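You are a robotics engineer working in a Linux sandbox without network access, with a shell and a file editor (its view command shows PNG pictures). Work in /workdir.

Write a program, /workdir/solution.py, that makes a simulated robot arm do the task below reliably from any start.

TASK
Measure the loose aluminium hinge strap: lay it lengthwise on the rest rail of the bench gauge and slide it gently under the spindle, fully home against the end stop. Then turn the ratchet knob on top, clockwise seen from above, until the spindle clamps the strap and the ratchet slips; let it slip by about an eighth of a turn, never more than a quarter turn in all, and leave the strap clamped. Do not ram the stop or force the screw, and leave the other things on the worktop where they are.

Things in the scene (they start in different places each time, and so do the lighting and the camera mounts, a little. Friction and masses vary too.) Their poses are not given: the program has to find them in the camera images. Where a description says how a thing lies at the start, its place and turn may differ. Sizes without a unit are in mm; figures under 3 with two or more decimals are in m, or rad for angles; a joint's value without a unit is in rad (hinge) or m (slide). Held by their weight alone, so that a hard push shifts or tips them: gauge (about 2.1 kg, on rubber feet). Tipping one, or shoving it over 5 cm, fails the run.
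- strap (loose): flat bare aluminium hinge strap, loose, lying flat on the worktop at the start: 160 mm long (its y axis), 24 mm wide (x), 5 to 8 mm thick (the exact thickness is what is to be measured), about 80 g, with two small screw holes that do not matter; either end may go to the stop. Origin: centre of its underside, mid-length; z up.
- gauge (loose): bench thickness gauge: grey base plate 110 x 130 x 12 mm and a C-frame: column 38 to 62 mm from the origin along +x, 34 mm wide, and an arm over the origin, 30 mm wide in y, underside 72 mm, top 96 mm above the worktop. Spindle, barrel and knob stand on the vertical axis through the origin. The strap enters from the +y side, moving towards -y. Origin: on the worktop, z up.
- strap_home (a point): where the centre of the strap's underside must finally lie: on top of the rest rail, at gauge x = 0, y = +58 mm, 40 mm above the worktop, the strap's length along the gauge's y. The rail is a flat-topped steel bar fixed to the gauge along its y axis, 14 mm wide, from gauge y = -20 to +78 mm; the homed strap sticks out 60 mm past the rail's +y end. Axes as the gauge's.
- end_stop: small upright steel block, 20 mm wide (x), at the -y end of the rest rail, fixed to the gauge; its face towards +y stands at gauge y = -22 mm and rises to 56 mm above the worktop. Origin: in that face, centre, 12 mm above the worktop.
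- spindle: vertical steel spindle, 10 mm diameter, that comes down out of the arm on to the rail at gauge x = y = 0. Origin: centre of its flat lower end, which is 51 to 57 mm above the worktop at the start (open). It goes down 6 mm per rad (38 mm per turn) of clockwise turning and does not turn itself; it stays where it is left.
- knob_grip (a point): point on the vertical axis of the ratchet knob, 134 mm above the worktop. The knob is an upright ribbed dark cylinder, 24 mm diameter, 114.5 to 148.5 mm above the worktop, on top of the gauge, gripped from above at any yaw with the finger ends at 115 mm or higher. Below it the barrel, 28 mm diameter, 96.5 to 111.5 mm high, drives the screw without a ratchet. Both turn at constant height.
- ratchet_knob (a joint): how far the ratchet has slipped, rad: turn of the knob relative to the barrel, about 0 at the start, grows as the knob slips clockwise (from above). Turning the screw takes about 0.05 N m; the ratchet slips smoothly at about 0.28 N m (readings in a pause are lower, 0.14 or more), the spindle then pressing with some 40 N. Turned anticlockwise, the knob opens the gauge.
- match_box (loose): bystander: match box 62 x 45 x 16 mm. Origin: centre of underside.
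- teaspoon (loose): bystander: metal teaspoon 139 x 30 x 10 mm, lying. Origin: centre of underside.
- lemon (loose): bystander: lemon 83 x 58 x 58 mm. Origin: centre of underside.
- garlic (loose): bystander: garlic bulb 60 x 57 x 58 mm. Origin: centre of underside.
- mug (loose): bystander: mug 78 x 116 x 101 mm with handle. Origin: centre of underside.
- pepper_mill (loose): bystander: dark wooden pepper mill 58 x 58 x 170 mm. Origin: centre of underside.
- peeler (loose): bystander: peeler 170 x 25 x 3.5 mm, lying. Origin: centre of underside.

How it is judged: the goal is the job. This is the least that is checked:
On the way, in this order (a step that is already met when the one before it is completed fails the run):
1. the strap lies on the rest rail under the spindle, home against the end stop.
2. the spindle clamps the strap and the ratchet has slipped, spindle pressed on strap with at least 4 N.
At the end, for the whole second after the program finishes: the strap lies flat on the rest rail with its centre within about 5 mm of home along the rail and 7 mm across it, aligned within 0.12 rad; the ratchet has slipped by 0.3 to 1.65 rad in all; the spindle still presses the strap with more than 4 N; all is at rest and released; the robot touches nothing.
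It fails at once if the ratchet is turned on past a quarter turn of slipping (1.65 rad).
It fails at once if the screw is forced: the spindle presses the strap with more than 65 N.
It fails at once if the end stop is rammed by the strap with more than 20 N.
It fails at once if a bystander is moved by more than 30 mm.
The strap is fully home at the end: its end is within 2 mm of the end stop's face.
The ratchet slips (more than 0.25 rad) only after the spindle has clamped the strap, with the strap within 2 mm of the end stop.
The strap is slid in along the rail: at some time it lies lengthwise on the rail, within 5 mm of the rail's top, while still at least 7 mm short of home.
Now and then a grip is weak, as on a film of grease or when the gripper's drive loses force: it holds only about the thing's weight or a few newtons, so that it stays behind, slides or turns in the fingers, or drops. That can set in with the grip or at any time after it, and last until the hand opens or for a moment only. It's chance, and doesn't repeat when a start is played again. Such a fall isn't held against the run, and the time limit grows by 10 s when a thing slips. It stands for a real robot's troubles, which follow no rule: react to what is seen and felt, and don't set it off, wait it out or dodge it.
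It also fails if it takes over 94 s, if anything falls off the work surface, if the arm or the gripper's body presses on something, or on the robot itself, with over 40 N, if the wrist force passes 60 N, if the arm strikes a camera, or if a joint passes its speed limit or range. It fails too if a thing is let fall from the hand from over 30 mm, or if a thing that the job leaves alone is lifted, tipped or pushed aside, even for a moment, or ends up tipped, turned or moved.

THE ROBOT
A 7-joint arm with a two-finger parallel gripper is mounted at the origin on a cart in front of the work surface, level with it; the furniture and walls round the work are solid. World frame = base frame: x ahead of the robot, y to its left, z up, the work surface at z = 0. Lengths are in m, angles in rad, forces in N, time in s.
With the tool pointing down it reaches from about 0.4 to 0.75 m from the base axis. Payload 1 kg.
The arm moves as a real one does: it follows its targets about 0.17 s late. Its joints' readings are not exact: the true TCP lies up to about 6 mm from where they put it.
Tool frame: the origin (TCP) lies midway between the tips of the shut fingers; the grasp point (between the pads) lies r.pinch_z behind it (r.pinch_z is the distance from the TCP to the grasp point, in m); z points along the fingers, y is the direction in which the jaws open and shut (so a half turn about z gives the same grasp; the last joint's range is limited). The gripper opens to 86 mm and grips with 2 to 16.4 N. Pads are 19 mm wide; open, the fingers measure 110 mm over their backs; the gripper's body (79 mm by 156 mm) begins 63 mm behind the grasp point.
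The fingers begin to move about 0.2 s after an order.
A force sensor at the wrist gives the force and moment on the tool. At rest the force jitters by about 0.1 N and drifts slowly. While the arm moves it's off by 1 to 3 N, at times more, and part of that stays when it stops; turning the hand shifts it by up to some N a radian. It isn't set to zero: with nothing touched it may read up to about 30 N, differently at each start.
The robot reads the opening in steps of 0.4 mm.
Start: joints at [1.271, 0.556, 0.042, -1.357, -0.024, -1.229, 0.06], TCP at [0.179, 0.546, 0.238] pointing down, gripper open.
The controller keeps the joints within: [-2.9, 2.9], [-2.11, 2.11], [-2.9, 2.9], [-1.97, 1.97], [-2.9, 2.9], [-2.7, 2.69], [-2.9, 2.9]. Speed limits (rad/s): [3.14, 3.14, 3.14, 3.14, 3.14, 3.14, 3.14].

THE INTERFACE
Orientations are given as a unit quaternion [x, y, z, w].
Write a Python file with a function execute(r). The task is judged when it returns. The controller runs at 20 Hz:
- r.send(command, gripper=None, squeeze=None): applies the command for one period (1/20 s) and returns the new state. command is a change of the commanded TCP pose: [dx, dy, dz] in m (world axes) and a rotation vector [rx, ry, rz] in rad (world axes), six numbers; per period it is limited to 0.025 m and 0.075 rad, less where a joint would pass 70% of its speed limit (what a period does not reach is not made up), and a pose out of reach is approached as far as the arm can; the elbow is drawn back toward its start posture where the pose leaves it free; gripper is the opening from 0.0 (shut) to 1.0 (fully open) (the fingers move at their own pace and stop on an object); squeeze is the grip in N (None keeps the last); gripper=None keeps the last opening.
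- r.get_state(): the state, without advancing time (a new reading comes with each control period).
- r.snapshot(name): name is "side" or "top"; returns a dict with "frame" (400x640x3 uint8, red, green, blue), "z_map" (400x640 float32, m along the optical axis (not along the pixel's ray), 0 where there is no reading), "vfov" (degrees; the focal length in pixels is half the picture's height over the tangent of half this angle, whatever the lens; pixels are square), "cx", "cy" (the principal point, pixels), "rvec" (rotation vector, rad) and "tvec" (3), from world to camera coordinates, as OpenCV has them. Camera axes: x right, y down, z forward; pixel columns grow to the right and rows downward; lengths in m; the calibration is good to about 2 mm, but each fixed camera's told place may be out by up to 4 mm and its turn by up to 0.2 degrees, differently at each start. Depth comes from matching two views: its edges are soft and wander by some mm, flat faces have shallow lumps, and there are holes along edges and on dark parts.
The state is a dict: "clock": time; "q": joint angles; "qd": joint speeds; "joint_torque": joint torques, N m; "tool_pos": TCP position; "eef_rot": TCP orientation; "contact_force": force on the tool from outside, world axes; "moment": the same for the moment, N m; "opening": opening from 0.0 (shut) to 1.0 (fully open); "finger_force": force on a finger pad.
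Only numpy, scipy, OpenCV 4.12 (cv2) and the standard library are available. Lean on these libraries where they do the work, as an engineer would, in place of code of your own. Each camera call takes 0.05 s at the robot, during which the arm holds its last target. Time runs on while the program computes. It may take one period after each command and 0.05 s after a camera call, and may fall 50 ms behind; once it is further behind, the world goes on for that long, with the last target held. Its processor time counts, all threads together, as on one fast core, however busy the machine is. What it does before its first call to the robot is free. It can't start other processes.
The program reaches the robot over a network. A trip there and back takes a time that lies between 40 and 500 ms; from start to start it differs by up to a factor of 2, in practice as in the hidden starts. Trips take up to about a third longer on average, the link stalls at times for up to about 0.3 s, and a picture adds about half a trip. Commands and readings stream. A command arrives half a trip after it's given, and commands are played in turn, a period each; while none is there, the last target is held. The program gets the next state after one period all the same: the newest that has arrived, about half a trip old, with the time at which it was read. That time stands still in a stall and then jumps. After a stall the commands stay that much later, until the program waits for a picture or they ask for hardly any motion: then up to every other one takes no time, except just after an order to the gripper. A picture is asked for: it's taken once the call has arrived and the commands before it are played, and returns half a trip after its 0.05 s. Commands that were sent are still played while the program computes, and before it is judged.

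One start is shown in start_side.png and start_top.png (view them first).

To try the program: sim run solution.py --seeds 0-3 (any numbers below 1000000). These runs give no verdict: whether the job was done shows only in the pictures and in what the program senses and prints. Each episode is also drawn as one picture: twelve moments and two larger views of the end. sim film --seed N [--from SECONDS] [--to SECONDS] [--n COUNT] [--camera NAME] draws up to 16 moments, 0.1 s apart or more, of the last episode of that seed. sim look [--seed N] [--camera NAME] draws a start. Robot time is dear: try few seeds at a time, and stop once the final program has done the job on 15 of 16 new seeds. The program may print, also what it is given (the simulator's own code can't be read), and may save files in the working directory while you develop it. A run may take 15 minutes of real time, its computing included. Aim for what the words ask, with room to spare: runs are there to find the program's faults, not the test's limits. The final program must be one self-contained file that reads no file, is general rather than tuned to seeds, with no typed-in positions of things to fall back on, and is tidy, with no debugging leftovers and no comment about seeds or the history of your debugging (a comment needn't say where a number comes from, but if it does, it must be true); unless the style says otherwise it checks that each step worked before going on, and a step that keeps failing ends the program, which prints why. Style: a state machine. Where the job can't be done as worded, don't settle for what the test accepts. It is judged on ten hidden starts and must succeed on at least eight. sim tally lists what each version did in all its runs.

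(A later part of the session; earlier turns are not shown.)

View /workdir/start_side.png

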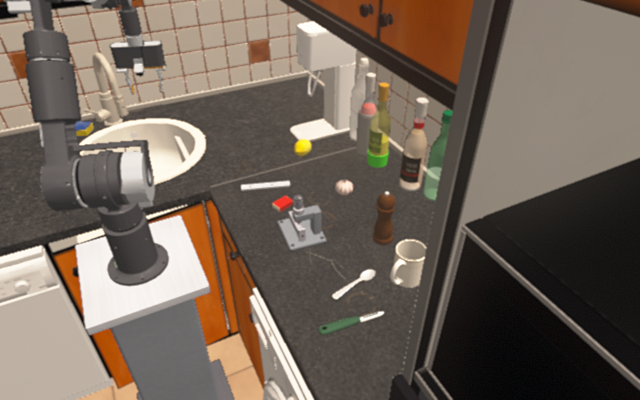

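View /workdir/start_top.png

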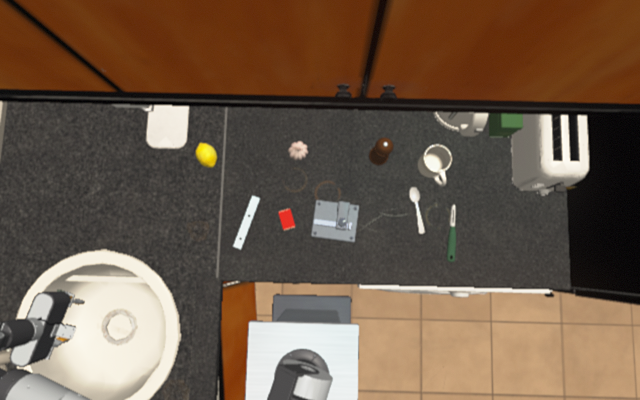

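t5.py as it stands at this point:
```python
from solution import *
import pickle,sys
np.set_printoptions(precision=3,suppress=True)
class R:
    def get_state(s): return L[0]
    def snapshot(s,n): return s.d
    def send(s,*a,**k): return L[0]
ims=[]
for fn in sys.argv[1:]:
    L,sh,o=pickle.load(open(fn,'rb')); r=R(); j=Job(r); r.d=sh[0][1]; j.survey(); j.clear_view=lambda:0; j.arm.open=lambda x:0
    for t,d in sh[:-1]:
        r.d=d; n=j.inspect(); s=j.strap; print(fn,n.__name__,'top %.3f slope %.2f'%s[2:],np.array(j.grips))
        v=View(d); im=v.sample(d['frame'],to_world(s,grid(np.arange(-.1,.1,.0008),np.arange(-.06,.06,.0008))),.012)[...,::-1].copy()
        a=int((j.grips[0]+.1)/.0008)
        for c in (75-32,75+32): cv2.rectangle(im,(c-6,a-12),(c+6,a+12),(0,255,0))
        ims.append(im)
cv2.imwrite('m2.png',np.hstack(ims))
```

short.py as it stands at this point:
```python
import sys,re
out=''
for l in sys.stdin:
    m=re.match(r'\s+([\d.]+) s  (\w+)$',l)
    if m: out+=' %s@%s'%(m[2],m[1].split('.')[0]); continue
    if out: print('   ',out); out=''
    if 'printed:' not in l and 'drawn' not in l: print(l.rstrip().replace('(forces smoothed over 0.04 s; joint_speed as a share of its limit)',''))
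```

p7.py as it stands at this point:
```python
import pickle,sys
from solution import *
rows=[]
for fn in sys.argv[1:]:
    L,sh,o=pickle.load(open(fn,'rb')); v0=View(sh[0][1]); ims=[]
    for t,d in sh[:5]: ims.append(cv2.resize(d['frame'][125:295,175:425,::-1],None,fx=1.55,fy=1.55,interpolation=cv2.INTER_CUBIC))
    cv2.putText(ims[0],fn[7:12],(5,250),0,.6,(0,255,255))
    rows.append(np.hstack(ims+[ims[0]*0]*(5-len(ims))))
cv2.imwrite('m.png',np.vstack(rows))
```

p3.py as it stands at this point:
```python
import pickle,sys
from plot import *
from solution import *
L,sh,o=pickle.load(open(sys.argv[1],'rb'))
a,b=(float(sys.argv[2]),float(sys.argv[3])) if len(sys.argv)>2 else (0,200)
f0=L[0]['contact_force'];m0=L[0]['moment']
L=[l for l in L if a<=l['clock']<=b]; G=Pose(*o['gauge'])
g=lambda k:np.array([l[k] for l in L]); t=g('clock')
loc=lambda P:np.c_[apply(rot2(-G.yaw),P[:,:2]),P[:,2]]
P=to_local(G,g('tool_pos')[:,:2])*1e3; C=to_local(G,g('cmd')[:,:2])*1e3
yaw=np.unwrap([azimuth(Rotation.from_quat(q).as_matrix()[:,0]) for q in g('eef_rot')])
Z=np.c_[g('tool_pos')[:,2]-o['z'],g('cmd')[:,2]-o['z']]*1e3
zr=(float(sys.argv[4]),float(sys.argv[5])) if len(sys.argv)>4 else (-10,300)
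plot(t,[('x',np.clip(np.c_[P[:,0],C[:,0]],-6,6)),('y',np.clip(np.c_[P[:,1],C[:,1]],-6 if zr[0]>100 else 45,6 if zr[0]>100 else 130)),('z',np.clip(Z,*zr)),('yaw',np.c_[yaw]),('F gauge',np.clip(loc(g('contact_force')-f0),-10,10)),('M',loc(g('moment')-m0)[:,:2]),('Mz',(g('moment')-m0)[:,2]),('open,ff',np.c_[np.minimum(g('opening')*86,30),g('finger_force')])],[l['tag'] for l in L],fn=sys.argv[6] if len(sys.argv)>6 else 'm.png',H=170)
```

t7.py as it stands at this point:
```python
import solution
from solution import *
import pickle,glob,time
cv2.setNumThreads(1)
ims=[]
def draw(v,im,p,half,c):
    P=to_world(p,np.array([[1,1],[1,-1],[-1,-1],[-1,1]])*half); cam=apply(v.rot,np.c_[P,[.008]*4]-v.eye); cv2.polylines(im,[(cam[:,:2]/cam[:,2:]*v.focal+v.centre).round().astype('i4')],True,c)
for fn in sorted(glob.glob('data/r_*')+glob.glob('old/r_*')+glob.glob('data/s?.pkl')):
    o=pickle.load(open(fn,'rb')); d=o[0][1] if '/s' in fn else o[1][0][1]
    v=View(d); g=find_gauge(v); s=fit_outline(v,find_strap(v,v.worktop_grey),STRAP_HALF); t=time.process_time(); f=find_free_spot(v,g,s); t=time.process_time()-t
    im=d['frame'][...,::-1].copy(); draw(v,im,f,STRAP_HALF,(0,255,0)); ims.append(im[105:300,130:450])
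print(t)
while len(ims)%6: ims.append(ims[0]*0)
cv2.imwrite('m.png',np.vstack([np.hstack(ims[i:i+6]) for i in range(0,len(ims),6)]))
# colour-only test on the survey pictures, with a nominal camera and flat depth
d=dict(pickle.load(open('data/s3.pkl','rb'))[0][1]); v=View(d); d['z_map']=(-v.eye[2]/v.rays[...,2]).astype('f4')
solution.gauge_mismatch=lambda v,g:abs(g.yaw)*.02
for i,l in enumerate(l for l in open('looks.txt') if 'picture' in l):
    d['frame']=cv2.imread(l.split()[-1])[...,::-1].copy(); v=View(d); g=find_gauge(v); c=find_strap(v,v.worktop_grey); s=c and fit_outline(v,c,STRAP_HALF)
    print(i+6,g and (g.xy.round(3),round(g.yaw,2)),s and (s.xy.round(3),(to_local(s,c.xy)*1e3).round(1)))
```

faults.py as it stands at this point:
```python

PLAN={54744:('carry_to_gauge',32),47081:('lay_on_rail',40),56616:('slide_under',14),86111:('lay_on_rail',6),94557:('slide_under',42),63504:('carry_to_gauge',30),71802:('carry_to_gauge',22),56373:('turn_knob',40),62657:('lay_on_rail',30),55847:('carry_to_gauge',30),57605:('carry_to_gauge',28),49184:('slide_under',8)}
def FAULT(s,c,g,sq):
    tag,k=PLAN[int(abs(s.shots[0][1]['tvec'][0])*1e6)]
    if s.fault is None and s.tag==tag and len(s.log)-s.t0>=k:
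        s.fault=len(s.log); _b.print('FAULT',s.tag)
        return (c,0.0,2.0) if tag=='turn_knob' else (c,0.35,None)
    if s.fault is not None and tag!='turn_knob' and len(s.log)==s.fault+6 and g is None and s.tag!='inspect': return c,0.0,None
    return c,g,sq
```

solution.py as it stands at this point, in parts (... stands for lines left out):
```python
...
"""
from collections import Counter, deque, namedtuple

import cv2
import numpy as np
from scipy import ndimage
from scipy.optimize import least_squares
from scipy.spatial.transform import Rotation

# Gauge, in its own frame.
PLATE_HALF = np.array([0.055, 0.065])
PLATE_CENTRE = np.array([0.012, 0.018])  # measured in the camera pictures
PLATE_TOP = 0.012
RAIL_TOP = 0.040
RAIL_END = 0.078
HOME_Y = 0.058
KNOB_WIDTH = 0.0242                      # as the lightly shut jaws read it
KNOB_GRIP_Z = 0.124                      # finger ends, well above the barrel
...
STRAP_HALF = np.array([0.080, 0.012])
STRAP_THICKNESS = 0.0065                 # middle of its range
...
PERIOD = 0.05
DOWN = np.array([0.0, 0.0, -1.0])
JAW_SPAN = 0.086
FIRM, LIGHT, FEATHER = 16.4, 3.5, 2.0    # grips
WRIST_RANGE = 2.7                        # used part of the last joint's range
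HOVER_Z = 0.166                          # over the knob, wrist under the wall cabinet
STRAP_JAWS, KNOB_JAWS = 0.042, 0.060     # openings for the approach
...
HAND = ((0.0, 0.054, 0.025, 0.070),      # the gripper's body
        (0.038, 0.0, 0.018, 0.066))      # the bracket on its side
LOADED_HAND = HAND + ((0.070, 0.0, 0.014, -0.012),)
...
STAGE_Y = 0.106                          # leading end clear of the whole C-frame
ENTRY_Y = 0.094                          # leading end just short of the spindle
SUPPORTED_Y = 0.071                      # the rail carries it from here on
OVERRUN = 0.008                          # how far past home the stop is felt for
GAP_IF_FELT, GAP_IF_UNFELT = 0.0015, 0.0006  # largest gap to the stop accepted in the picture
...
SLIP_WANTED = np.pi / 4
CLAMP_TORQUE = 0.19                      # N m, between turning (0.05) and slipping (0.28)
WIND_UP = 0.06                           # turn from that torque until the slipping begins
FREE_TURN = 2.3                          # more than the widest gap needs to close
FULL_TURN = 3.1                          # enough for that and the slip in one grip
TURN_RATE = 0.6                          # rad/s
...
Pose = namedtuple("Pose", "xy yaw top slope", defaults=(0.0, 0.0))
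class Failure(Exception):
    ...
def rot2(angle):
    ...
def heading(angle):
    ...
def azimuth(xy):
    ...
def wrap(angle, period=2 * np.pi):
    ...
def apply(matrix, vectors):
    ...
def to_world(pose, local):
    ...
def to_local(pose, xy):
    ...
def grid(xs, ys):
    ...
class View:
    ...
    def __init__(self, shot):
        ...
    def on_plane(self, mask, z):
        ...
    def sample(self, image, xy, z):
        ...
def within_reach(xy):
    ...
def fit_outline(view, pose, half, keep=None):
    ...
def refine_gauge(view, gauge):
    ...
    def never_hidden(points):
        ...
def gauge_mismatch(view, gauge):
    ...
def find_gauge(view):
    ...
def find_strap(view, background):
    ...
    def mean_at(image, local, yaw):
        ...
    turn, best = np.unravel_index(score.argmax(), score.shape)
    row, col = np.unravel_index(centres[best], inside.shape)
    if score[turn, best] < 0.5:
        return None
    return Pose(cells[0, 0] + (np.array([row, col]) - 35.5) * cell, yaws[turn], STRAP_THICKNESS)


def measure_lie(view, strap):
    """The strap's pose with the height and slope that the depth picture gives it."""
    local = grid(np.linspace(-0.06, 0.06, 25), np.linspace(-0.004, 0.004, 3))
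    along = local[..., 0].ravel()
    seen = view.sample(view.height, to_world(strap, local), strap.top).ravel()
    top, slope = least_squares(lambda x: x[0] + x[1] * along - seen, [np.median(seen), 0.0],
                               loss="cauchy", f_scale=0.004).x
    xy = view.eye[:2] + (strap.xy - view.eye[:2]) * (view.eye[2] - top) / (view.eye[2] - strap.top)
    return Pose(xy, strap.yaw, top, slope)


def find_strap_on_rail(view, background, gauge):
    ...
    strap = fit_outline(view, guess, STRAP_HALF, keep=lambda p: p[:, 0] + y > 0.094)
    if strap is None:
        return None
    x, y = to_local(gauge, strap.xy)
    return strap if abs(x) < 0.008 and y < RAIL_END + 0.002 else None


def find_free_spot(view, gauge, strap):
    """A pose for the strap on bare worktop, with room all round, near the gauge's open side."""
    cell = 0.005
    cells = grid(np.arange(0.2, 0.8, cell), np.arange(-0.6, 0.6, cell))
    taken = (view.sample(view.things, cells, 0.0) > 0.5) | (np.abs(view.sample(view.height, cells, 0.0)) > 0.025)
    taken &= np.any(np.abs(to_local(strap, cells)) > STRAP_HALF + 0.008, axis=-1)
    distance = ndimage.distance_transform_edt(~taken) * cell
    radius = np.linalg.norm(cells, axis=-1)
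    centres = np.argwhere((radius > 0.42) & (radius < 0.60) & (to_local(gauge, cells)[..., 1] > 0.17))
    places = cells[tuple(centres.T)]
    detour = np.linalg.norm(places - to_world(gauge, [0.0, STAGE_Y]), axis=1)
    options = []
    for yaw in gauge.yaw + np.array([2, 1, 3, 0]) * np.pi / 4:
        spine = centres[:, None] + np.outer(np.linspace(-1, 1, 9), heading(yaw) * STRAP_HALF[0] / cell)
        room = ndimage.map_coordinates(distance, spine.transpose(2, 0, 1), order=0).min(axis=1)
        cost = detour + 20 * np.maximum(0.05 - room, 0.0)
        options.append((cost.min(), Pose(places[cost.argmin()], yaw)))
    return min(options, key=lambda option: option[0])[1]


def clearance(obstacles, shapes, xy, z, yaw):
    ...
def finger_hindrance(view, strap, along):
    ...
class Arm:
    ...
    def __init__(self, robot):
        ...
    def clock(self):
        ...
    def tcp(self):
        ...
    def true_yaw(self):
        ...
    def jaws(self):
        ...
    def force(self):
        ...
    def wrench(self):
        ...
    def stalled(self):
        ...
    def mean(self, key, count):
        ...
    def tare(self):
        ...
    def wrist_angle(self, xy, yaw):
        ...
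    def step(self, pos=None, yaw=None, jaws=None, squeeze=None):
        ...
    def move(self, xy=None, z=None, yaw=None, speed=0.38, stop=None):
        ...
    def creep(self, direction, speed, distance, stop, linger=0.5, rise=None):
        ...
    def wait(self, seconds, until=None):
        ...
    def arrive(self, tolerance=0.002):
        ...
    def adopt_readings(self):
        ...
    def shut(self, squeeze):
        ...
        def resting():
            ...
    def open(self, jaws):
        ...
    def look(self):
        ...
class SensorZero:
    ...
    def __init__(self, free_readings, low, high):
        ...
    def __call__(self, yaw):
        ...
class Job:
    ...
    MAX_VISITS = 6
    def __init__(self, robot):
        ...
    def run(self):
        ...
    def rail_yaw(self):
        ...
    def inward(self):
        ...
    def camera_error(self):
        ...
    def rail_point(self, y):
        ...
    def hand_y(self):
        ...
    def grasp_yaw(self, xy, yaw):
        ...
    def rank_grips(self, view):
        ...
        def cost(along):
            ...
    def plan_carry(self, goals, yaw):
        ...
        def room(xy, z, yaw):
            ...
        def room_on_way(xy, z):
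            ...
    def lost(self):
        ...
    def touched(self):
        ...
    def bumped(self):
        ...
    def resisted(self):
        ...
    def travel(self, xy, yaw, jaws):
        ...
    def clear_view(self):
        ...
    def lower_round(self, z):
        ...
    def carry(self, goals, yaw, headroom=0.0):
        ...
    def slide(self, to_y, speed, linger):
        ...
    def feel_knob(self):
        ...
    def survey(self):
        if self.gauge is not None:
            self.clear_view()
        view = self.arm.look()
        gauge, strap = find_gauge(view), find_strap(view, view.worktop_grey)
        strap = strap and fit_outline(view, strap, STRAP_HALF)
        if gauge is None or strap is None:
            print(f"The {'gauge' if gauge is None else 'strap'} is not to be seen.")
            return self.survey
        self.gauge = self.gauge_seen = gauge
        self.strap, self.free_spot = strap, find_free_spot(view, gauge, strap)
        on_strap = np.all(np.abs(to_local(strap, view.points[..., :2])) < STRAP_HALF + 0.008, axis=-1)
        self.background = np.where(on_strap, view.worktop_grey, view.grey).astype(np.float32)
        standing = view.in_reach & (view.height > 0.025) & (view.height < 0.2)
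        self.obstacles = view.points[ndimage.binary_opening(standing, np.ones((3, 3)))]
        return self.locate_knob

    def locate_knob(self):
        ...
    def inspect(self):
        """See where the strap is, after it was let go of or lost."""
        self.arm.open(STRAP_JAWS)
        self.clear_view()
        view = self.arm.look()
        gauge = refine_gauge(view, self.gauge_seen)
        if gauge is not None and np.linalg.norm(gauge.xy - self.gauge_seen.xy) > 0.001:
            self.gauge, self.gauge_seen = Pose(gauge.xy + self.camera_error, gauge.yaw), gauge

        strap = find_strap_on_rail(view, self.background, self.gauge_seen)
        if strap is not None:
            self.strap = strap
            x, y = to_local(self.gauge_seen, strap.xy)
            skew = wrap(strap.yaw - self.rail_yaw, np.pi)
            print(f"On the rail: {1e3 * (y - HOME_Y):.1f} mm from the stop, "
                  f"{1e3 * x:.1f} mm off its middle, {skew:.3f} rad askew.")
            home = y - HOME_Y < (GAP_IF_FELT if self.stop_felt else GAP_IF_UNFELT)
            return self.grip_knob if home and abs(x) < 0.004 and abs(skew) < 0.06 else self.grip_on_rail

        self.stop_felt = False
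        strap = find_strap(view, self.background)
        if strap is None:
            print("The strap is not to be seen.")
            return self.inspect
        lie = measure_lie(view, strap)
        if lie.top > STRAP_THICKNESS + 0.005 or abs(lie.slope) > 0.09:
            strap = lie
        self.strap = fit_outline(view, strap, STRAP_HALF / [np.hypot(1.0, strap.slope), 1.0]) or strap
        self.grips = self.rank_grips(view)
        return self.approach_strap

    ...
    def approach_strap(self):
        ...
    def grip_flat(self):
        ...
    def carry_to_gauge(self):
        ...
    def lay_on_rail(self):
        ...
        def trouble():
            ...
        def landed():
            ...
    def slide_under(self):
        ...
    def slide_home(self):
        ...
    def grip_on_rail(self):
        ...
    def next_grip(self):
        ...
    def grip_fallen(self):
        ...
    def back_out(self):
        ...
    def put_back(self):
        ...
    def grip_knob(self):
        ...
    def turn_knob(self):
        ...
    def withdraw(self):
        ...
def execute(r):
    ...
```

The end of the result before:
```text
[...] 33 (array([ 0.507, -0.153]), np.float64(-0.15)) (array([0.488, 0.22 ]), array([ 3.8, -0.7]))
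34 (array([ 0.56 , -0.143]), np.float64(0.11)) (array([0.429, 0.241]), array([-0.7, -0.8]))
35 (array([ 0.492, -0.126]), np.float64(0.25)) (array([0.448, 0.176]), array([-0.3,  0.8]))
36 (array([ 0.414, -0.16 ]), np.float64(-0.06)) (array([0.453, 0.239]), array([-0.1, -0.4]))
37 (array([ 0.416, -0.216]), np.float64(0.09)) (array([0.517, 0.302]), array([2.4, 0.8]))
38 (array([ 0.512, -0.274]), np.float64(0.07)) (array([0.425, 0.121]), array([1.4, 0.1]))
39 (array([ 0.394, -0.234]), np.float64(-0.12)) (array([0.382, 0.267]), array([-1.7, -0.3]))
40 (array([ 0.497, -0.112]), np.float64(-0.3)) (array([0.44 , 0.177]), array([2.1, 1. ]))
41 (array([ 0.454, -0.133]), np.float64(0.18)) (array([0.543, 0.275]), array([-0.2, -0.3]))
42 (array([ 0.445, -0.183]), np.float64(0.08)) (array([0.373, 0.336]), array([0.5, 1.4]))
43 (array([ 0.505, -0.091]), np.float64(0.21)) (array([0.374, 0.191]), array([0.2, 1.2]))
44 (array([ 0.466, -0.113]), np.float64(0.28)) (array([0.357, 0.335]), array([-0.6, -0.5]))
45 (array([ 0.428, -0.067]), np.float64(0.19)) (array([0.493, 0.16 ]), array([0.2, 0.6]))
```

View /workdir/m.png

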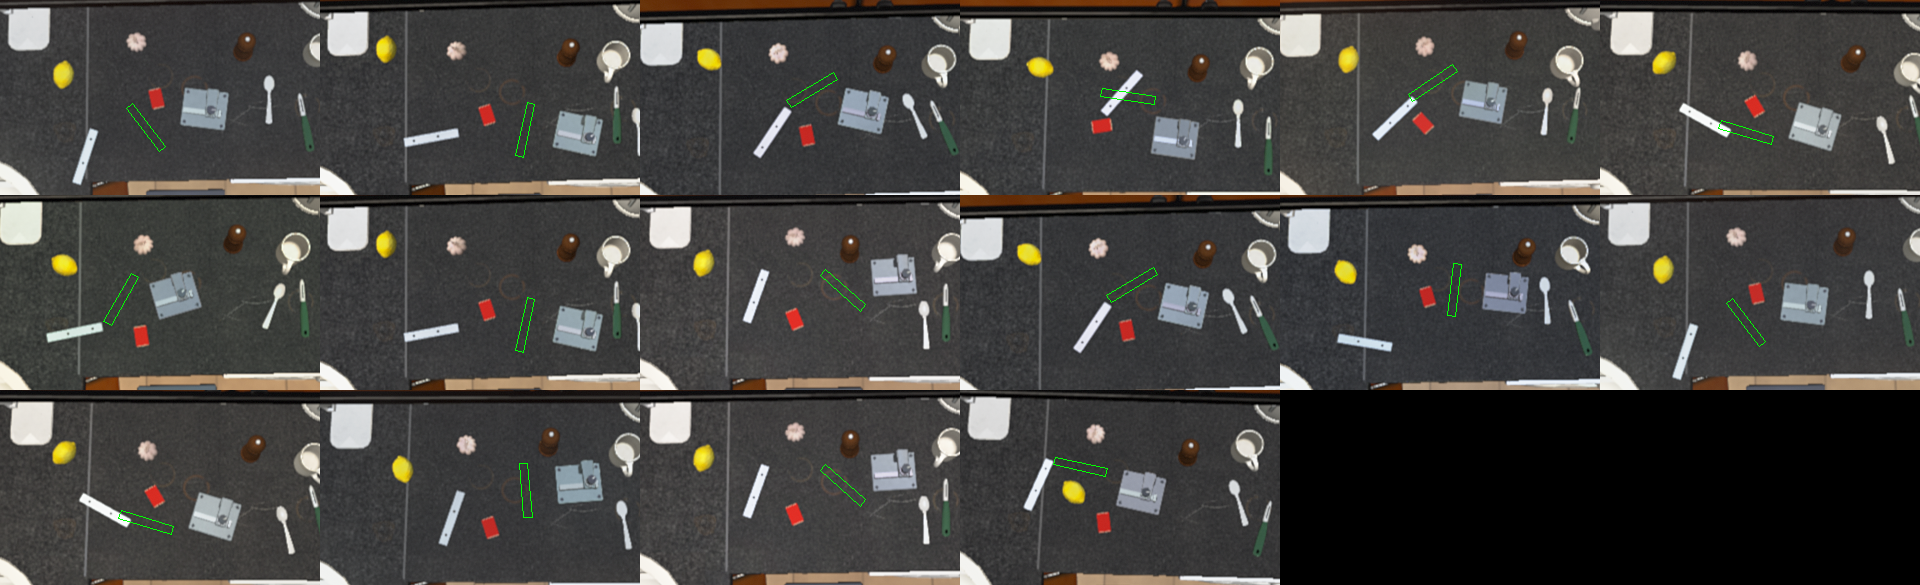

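```bash
cd /workdir; python3 - <<'E'
s=open('solution.py').read()
def rep(a,b):
    global s
    assert s.count(a)==1,(s.count(a),a); s=s.replace(a,b)
rep("def find_free_spot(view, gauge, strap):","def find_free_spot(view, gauge, strap, obstacles):")
rep("""    options = []
    for yaw in gauge""","""    hand_room = KDTree(obstacles[obstacles[:, 2] > 0.065, :2]).query(places)[0]
    options = []
    for yaw in gauge""")
rep("cost = detour + 20 * np.maximum(0.05 - room, 0.0)","cost = detour + 20 * (np.maximum(0.05 - room, 0.0) + np.maximum(0.105 - hand_room, 0.0))")
rep("from scipy.spatial.transform","from scipy.spatial import KDTree\nfrom scipy.spatial.transform")
rep("        self.strap, self.free_spot = strap, find_free_spot(view, gauge, strap)\n","        self.strap = strap\n")
rep("""np.ones((3, 3)))]
        return self.locate_knob""","""np.ones((3, 3)))]
        self.free_spot = find_free_spot(view, gauge, strap, self.obstacles)
        return self.locate_knob""")
rep('''def measure_lie(''','''def refine_strap(view, strap):
    """The strap's pose from its edges, or None. Its rough place is least sure lengthwise."""
    half = STRAP_HALF / [np.hypot(1.0, strap.slope), 1.0]
    fits = (fit_outline(view, strap._replace(xy=to_world(strap, [shift, 0.0])), half)
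            for shift in (0.0, 0.006, -0.006))
    return next((fit for fit in fits if fit is not None), None)


def measure_lie(''')
rep("strap = strap and fit_outline(view, strap, STRAP_HALF)","strap = strap and refine_strap(view, strap)")
rep("fit_outline(view, strap, STRAP_HALF / [np.hypot(1.0, strap.slope), 1.0]) or strap","refine_strap(view, strap) or strap")
open('solution.py','w').write(s)
E
python3 t5.py data/r_47081.pkl; sed -i 's/find_free_spot(v,g,s)/find_free_spot(v,g,s,v.points[ndimage.binary_opening(v.in_reach\&(v.height>.025)\&(v.height<.2),np.ones((3,3)))])/' t7.py; python3 t7.py | grep -c None
sed -i "s/56616:('slide_under',14)/56616:('lay_on_rail',30)/" faults.py; mv data/r_* old/; cat solution.py harness.py faults.py > devf.py; sim run devf.py --seeds 3,1,5 | python3 short.py; python3 p7.py data/r_*;  python3 p3.py data/r_56616.pkl 44 64 36 48 m2.png
```

View /workdir/m.png

View /workdir/m2.png

```bash
cd /workdir; sed -n '1,75p;300,460p' solution.py
```

```text
data/r_47081.pkl approach_strap top 0.006 slope 0.00 [ 0.    -0.015  0.015]
data/r_47081.pkl approach_strap top 0.012 slope -0.11 [-0.03   0.06  -0.015]
data/r_47081.pkl approach_strap top 0.006 slope 0.00 [ 0.    -0.015  0.015]
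0
seed 3: ran (75.68 s, 0.24 s of it while the program computed)
  peaks : {'wrist_N': 11.46, 'joint_speed': 0.54}
     survey@0 locate_knob@0 approach_strap@9 grip_flat@13 carry_to_gauge@16 lay_on_rail@18
    FAULT lay_on_rail
     inspect@21 approach_strap@25 grip_fallen@28 put_back@32 inspect@37 approach_strap@41 grip_flat@45 carry_to_gauge@48 lay_on_rail@50 slide_under@53 slide_home@56 inspect@59
    On the rail: -0.0 mm from the stop, -0.5 mm off its middle, 0.004 rad askew.
     grip_knob@63 turn_knob@67 withdraw@72
    Done: the strap is clamped and the ratchet slipped by 0.75 rad.
    data/r_56616.pkl gauge [ 0.5465 -0.2611] 0.05 cam->arm mm [-0.3 -1.3] z 1.2 h 0.0
seed 1: ran (69.94 s, 0.14 s of it while the program computed)
  peaks : {'wrist_N': 10.13, 'joint_speed': 0.54}
     survey@0 locate_knob@0 approach_strap@8 grip_flat@12 carry_to_gauge@14 lay_on_rail@16
    FAULT lay_on_rail
     inspect@18 approach_strap@21 grip_fallen@25 put_back@30 inspect@34 approach_strap@37 grip_flat@41 carry_to_gauge@44 lay_on_rail@45 slide_under@49 slide_home@51 inspect@54
    On the rail: 0.0 mm from the stop, -1.0 mm off its middle, 0.005 rad askew.
     grip_knob@57 turn_knob@62 withdraw@67
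    Done: the strap is clamped and the ratchet slipped by 0.78 rad.
    data/r_62657.pkl gauge [ 0.4895 -0.0467] 0.27 cam->arm mm [ 3.7 -8. ] z 1.1 h 0.0
seed 5: ran (68.93 s, 0.26 s of it while the program computed)
  peaks : {'wrist_N': 9.43, 'joint_speed': 0.54}
     survey@0 locate_knob@0 approach_strap@9 grip_flat@13 carry_to_gauge@15
    FAULT carry_to_gauge
     inspect@17 approach_strap@21 grip_fallen@24 put_back@28 inspect@33 approach_strap@36 grip_flat@39 carry_to_gauge@42 lay_on_rail@44 slide_under@47 slide_home@49 inspect@52
    On the rail: -0.4 mm from the stop, -0.4 mm off its middle, 0.002 rad askew.
     grip_knob@56 turn_knob@60 withdraw@66
    Done: the strap is clamped and the ratchet slipped by 0.78 rad.
    data/r_57605.pkl gauge [ 0.5081 -0.1827] -0.13 cam->arm mm [ 0.7 -4.8] z 1.0 h 0.0
3 run
```

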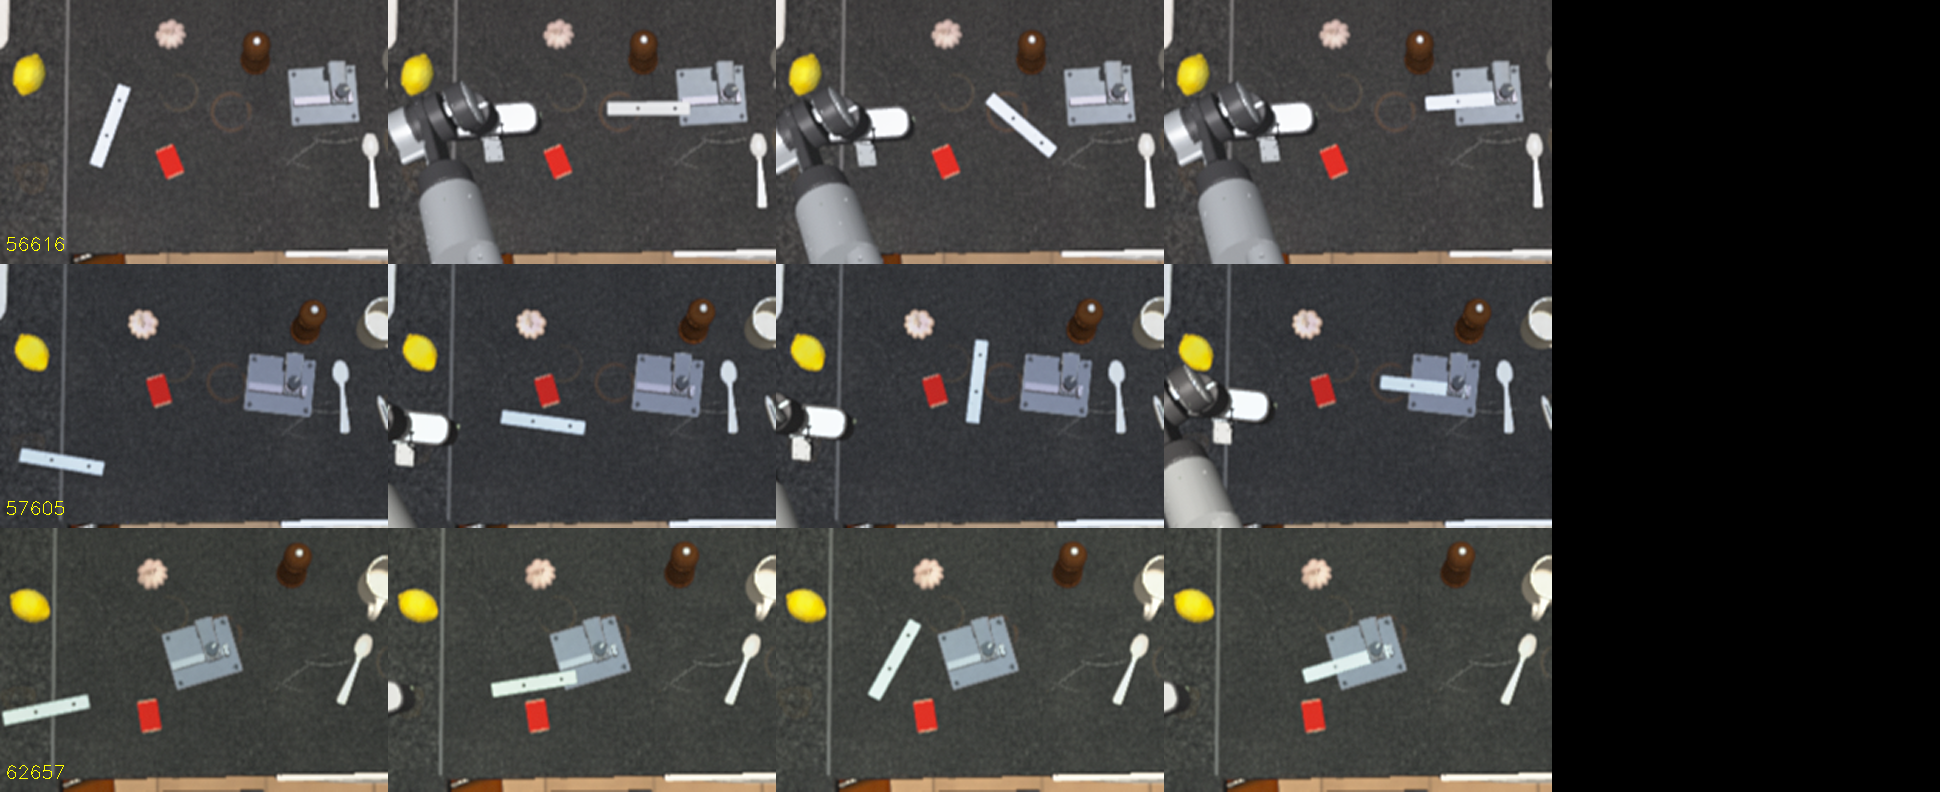

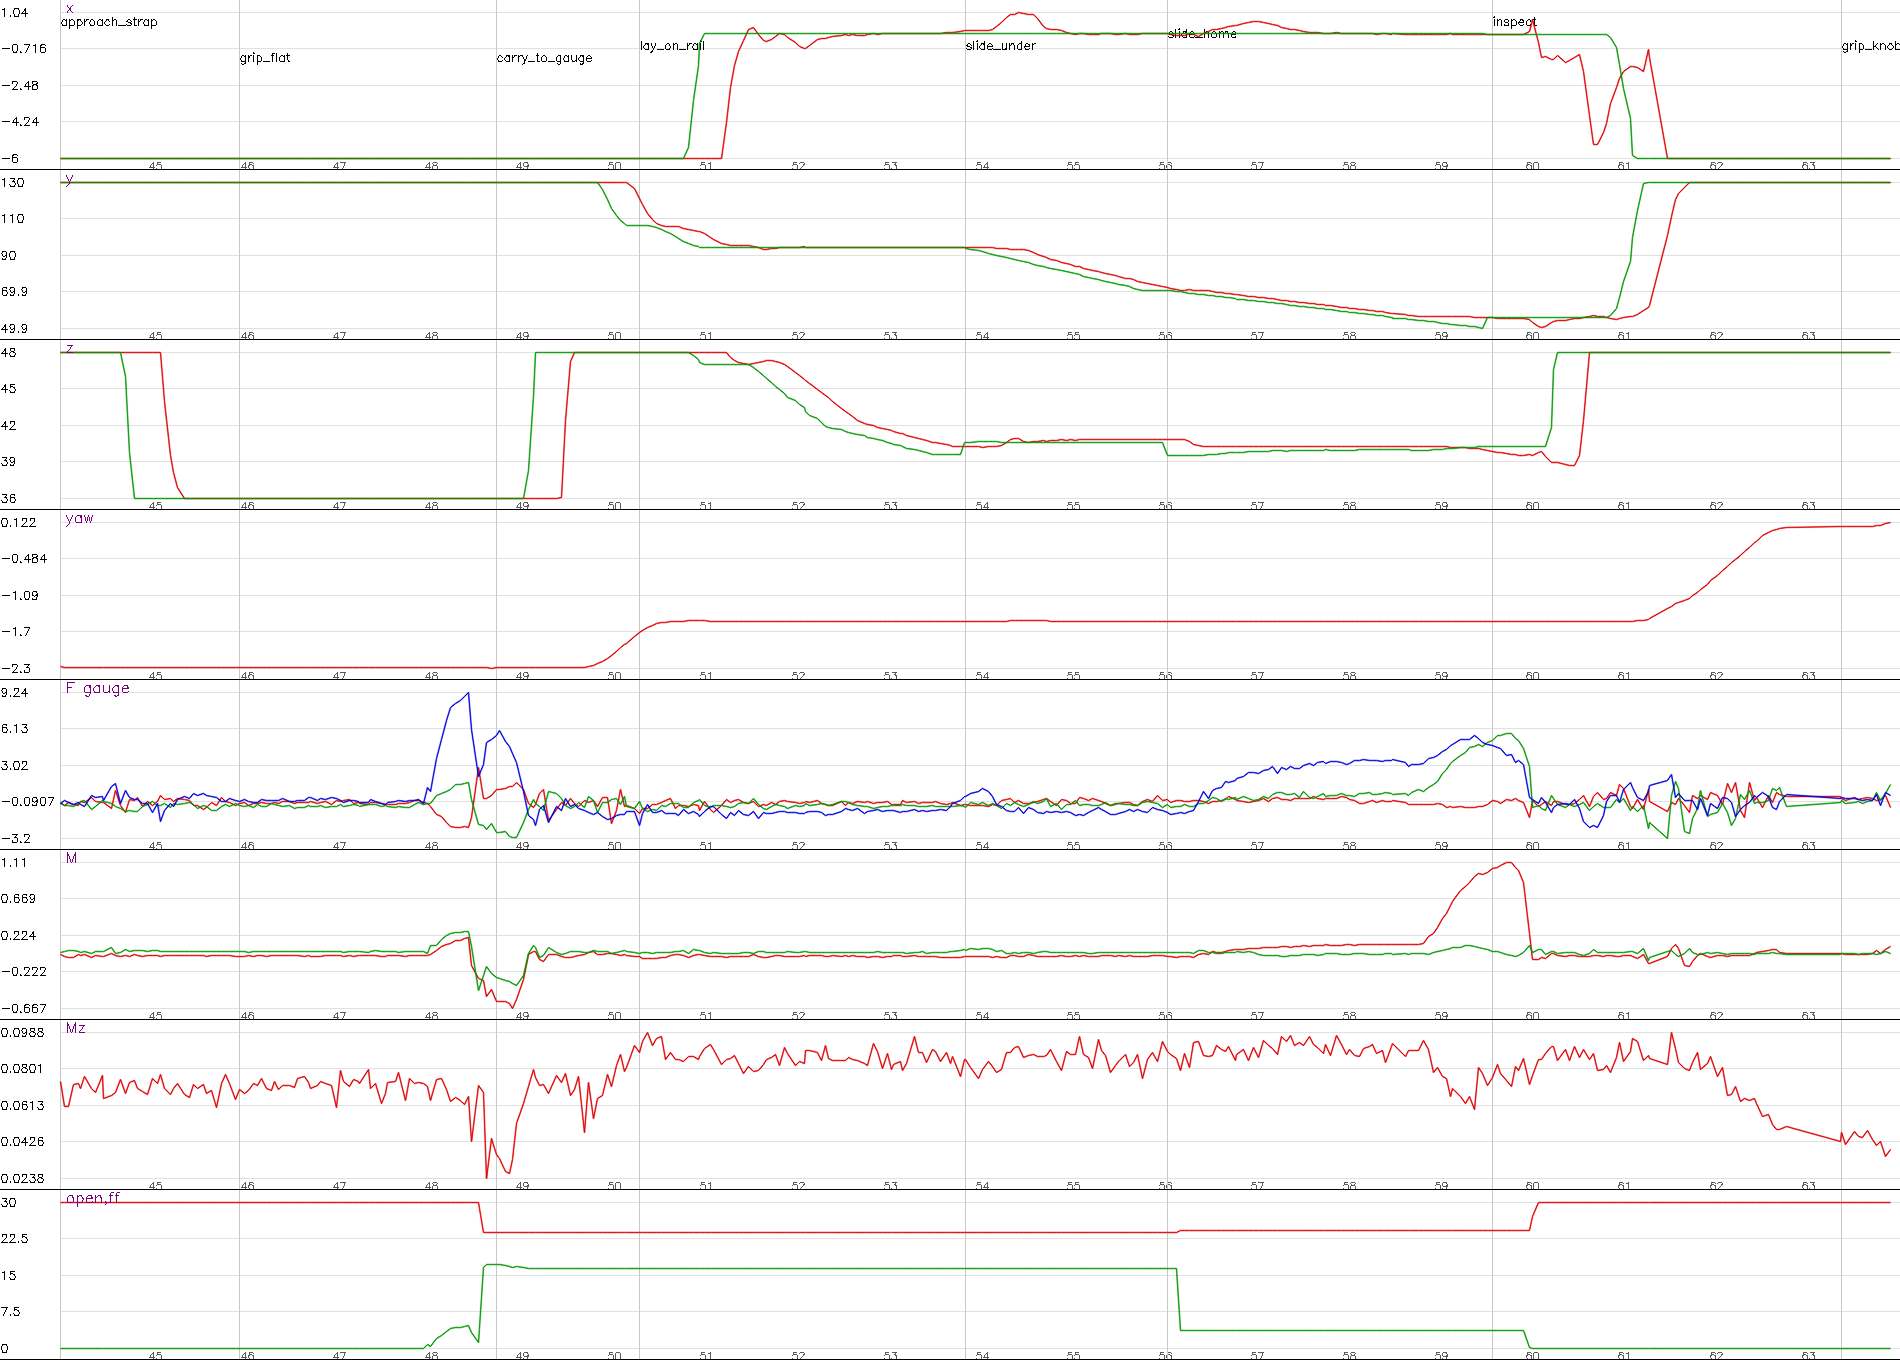

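```text
"""Measure a hinge strap in a bench thickness gauge.

The top camera finds the gauge and the strap. Camera and arm disagree by more
than the rail is wide, so the knob is located by touch, which ties the two
together; heights and the end stop are found by touch as well. The job runs as
a state machine: each state checks its own result and names the next state.

Lengths are in m, angles in rad, forces in N. The hand always points down; its
yaw is the heading of the tool's x axis, and the jaws close across that heading.
"""
from collections import Counter, deque, namedtuple

import cv2
import numpy as np
from scipy import ndimage
from scipy.optimize import least_squares
from scipy.spatial import KDTree
from scipy.spatial.transform import Rotation

# Gauge, in its own frame.
PLATE_HALF = np.array([0.055, 0.065])
PLATE_CENTRE = np.array([0.012, 0.018])  # measured in the camera pictures
PLATE_TOP = 0.012
RAIL_TOP = 0.040
RAIL_END = 0.078
HOME_Y = 0.058
KNOB_WIDTH = 0.0242                      # as the lightly shut jaws read it
KNOB_GRIP_Z = 0.124                      # finger ends, well above the barrel

# Strap; its own x axis is taken along its length here.
STRAP_HALF = np.array([0.080, 0.012])
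STRAP_THICKNESS = 0.0065                 # middle of its range

# Robot.
PERIOD = 0.05
DOWN = np.array([0.0, 0.0, -1.0])
JAW_SPAN = 0.086
FIRM, LIGHT, FEATHER = 16.4, 3.5, 2.0    # grips
WRIST_RANGE = 2.7                        # used part of the last joint's range
HOVER_Z = 0.166                          # over the knob, wrist under the wall cabinet
STRAP_JAWS, KNOB_JAWS = 0.042, 0.060     # openings for the approach

# Rounded boxes: half length along the tool's x and y, radius, underside over the finger ends.
HAND = ((0.0, 0.054, 0.025, 0.070),      # the gripper's body
        (0.038, 0.0, 0.018, 0.066))      # the bracket on its side
LOADED_HAND = HAND + ((0.070, 0.0, 0.014, -0.012),)

# Places of the strap's centre along the gauge's y axis.
STAGE_Y = 0.106                          # leading end clear of the whole C-frame
ENTRY_Y = 0.094                          # leading end just short of the spindle
SUPPORTED_Y = 0.071                      # the rail carries it from here on
OVERRUN = 0.008                          # how far past home the stop is felt for
GAP_IF_FELT, GAP_IF_UNFELT = 0.0015, 0.0006  # largest gap to the stop accepted in the picture

# Ratchet.
SLIP_WANTED = np.pi / 4
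CLAMP_TORQUE = 0.19                      # N m, between turning (0.05) and slipping (0.28)
WIND_UP = 0.06                           # turn from that torque until the slipping begins
FREE_TURN = 2.3                          # more than the widest gap needs to close
FULL_TURN = 3.1                          # enough for that and the slip in one grip
TURN_RATE = 0.6                          # rad/s

# A flat thing: centre (x, y), heading, height of its top at the centre, and
# the rise of that top per unit length along the heading.
Pose = namedtuple("Pose", "xy yaw top slope", defaults=(0.0, 0.0))


class Failure(Exception):
    """A step cannot be done; the message says why."""


def rot2(angle):
    c, s = np.cos(angle), np.sin(angle)
    return np.array([[c, -s], [s, c]])



def find_free_spot(view, gauge, strap, obstacles):
    """A pose for the strap on bare worktop, with room all round, near the gauge's open side."""
    cell = 0.005
    cells = grid(np.arange(0.2, 0.8, cell), np.arange(-0.6, 0.6, cell))
    taken = (view.sample(view.things, cells, 0.0) > 0.5) | (np.abs(view.sample(view.height, cells, 0.0)) > 0.025)
    taken &= np.any(np.abs(to_local(strap, cells)) > STRAP_HALF + 0.008, axis=-1)
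    distance = ndimage.distance_transform_edt(~taken) * cell
    radius = np.linalg.norm(cells, axis=-1)
    centres = np.argwhere((radius > 0.42) & (radius < 0.60) & (to_local(gauge, cells)[..., 1] > 0.17))
    places = cells[tuple(centres.T)]
    detour = np.linalg.norm(places - to_world(gauge, [0.0, STAGE_Y]), axis=1)
    hand_room = KDTree(obstacles[obstacles[:, 2] > 0.065, :2]).query(places)[0]
    options = []
    for yaw in gauge.yaw + np.array([2, 1, 3, 0]) * np.pi / 4:
        spine = centres[:, None] + np.outer(np.linspace(-1, 1, 9), heading(yaw) * STRAP_HALF[0] / cell)
        room = ndimage.map_coordinates(distance, spine.transpose(2, 0, 1), order=0).min(axis=1)
        cost = detour + 20 * (np.maximum(0.05 - room, 0.0) + np.maximum(0.105 - hand_room, 0.0))
        options.append((cost.min(), Pose(places[cost.argmin()], yaw)))
    return min(options, key=lambda option: option[0])[1]


def clearance(obstacles, shapes, xy, z, yaw):
    """Least horizontal distance from the obstacle points to shapes that go with the hand."""
    local = np.abs(to_local(Pose(xy, yaw), obstacles[:, :2]))
    least = np.inf
    for half_x, half_y, radius, bottom in shapes:
        outside = np.maximum(local[obstacles[:, 2] > z + bottom] - [half_x, half_y], 0)
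        least = min(least, np.linalg.norm(outside, axis=1).min(initial=np.inf) - radius)
    return least


def finger_hindrance(view, strap, along):
    """How much is in the fingers' way at a place along the strap, as a length; 0 over bare worktop."""
    across = np.linspace(0.019, 0.034, 6)
    cells = to_world(strap, grid(along + np.linspace(-0.015, 0.015, 11), np.r_[-across, across]))
    taken = view.sample(view.things, cells, PLATE_TOP) > 0.5
    if not taken.any():
        return 0.0
    highest = max(view.sample(view.height, cells, PLATE_TOP)[taken].max(), PLATE_TOP)
    return max(highest + 0.005 - strap.top - strap.slope * along, 0.0) + 0.02 * taken.mean()


# ------------------------------------------------------------------------ arm

class Arm:
    """Keeps the commanded pose and the latest readings."""

    def __init__(self, robot):
        self.robot = robot
        self.state = robot.get_state()
        self.recent = deque([self.state], maxlen=8)
        self.stale = 0
        self.pos = np.array(self.state["tool_pos"])
        self.rot = Rotation.from_quat(self.state["eef_rot"])
        self.yaw = azimuth(self.rot.as_matrix()[:, 0])
        self.wrist_offset = self.state["q"][6] + self.yaw - azimuth(self.pos)
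        self.force_zero = np.array(self.state["contact_force"])
        self.free_readings = []  # yaw and wrench whenever the fingers touched nothing

    @property
    def clock(self):
        return self.state["clock"]

    @property
    def tcp(self):
        return np.array(self.state["tool_pos"])

    @property
    def true_yaw(self):
        return self.yaw + wrap(azimuth(Rotation.from_quat(self.state["eef_rot"]).as_matrix()[:, 0]) - self.yaw)

    @property
    def jaws(self):
        return self.state["opening"] * JAW_SPAN

    @property
    def force(self):
        return self.mean("contact_force", 2) - self.force_zero

    @property
    def wrench(self):
        """The force and the moment about the vertical, as read."""
        return np.r_[self.state["contact_force"], self.state["moment"][2]]

    @property
    def stalled(self):
        """True while the link brings no new readings: feeling its way must pause."""
        return self.stale >= 2

    def mean(self, key, count):
        return np.mean([state[key] for state in list(self.recent)[-count:]], axis=0)

    def tare(self):
        self.force_zero = self.mean("contact_force", 5)

    def wrist_angle(self, xy, yaw):
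        """Roughly the last joint's angle with the hand at xy and yaw."""
        return azimuth(xy) - yaw + self.wrist_offset

    def step(self, pos=None, yaw=None, jaws=None, squeeze=None):
        pos = self.pos if pos is None else np.array(pos, float)
        yaw = self.yaw if yaw is None else yaw
        rot = Rotation.from_euler("xz", [np.pi, yaw])
        state = self.robot.send(np.r_[pos - self.pos, (rot * self.rot.inv()).as_rotvec()],
                                gripper=None if jaws is None else jaws / JAW_SPAN, squeeze=squeeze)
        self.stale = 0 if state["clock"] > self.clock else self.stale + 1
        self.state, self.pos, self.yaw, self.rot = state, pos, yaw, rot
        if not self.stale:
            self.recent.append(state)
            if state["finger_force"] < 0.05:
                self.free_readings.append(np.r_[self.true_yaw, self.wrench])

    def move(self, xy=None, z=None, yaw=None, speed=0.38, stop=None):
        """Straight move with speed ramps. False if stop() cut it short."""
        start, start_yaw = self.pos, self.yaw
        goal = np.r_[start[:2] if xy is None else xy, start[2] if z is None else z]
        turn = 0.0 if yaw is None else yaw - start_yaw
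        wrist_turn = azimuth(goal) - azimuth(start) - turn
        distance = np.linalg.norm(goal - start)
        cruise = max(distance / speed, np.sqrt(distance / 1.2), abs(turn) / 1.35, abs(wrist_turn) / 1.7, PERIOD)
        ramp = min(cruise, 0.3)
        times = np.arange(PERIOD / 2, cruise + ramp, PERIOD)
        progress = np.cumsum(np.minimum(np.minimum(times, cruise + ramp - times), ramp))
        for share in progress / progress[-1]:
            if stop is not None and stop():
                return False
            self.step(start + share * (goal - start), start_yaw + share * turn)
        return True

    def creep(self, direction, speed, distance, stop, linger=0.5, rise=None):
        """Feel along a direction. True if stop() came before the distance was used up.

        It lingers at the end for the late readings. rise() adds to the height on the way.
        """
        point = self.pos
        while distance > 0:
            if stop():
                return True
            advance = 0.0 if self.stalled else speed * PERIOD
            point, distance = point + advance * direction, distance - advance
            self.step(point if rise is None else point - rise() * DOWN)
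        return self.wait(linger, stop)

    def wait(self, seconds, until=None):
        """Hold still. True if until() came true in that time."""
        end = self.clock + seconds
        while self.clock < end:
            if until is not None and until():
                return True
            self.step()
        return False

    def arrive(self, tolerance=0.002):
        """Wait until the readings have caught up with the command."""
        return self.wait(1.2, lambda: np.linalg.norm(self.tcp - self.pos) < tolerance
                         and abs(self.true_yaw - self.yaw) < 0.015)

    def adopt_readings(self):
        """After a straight descent: let the command's x and y mean what the readings say."""
```

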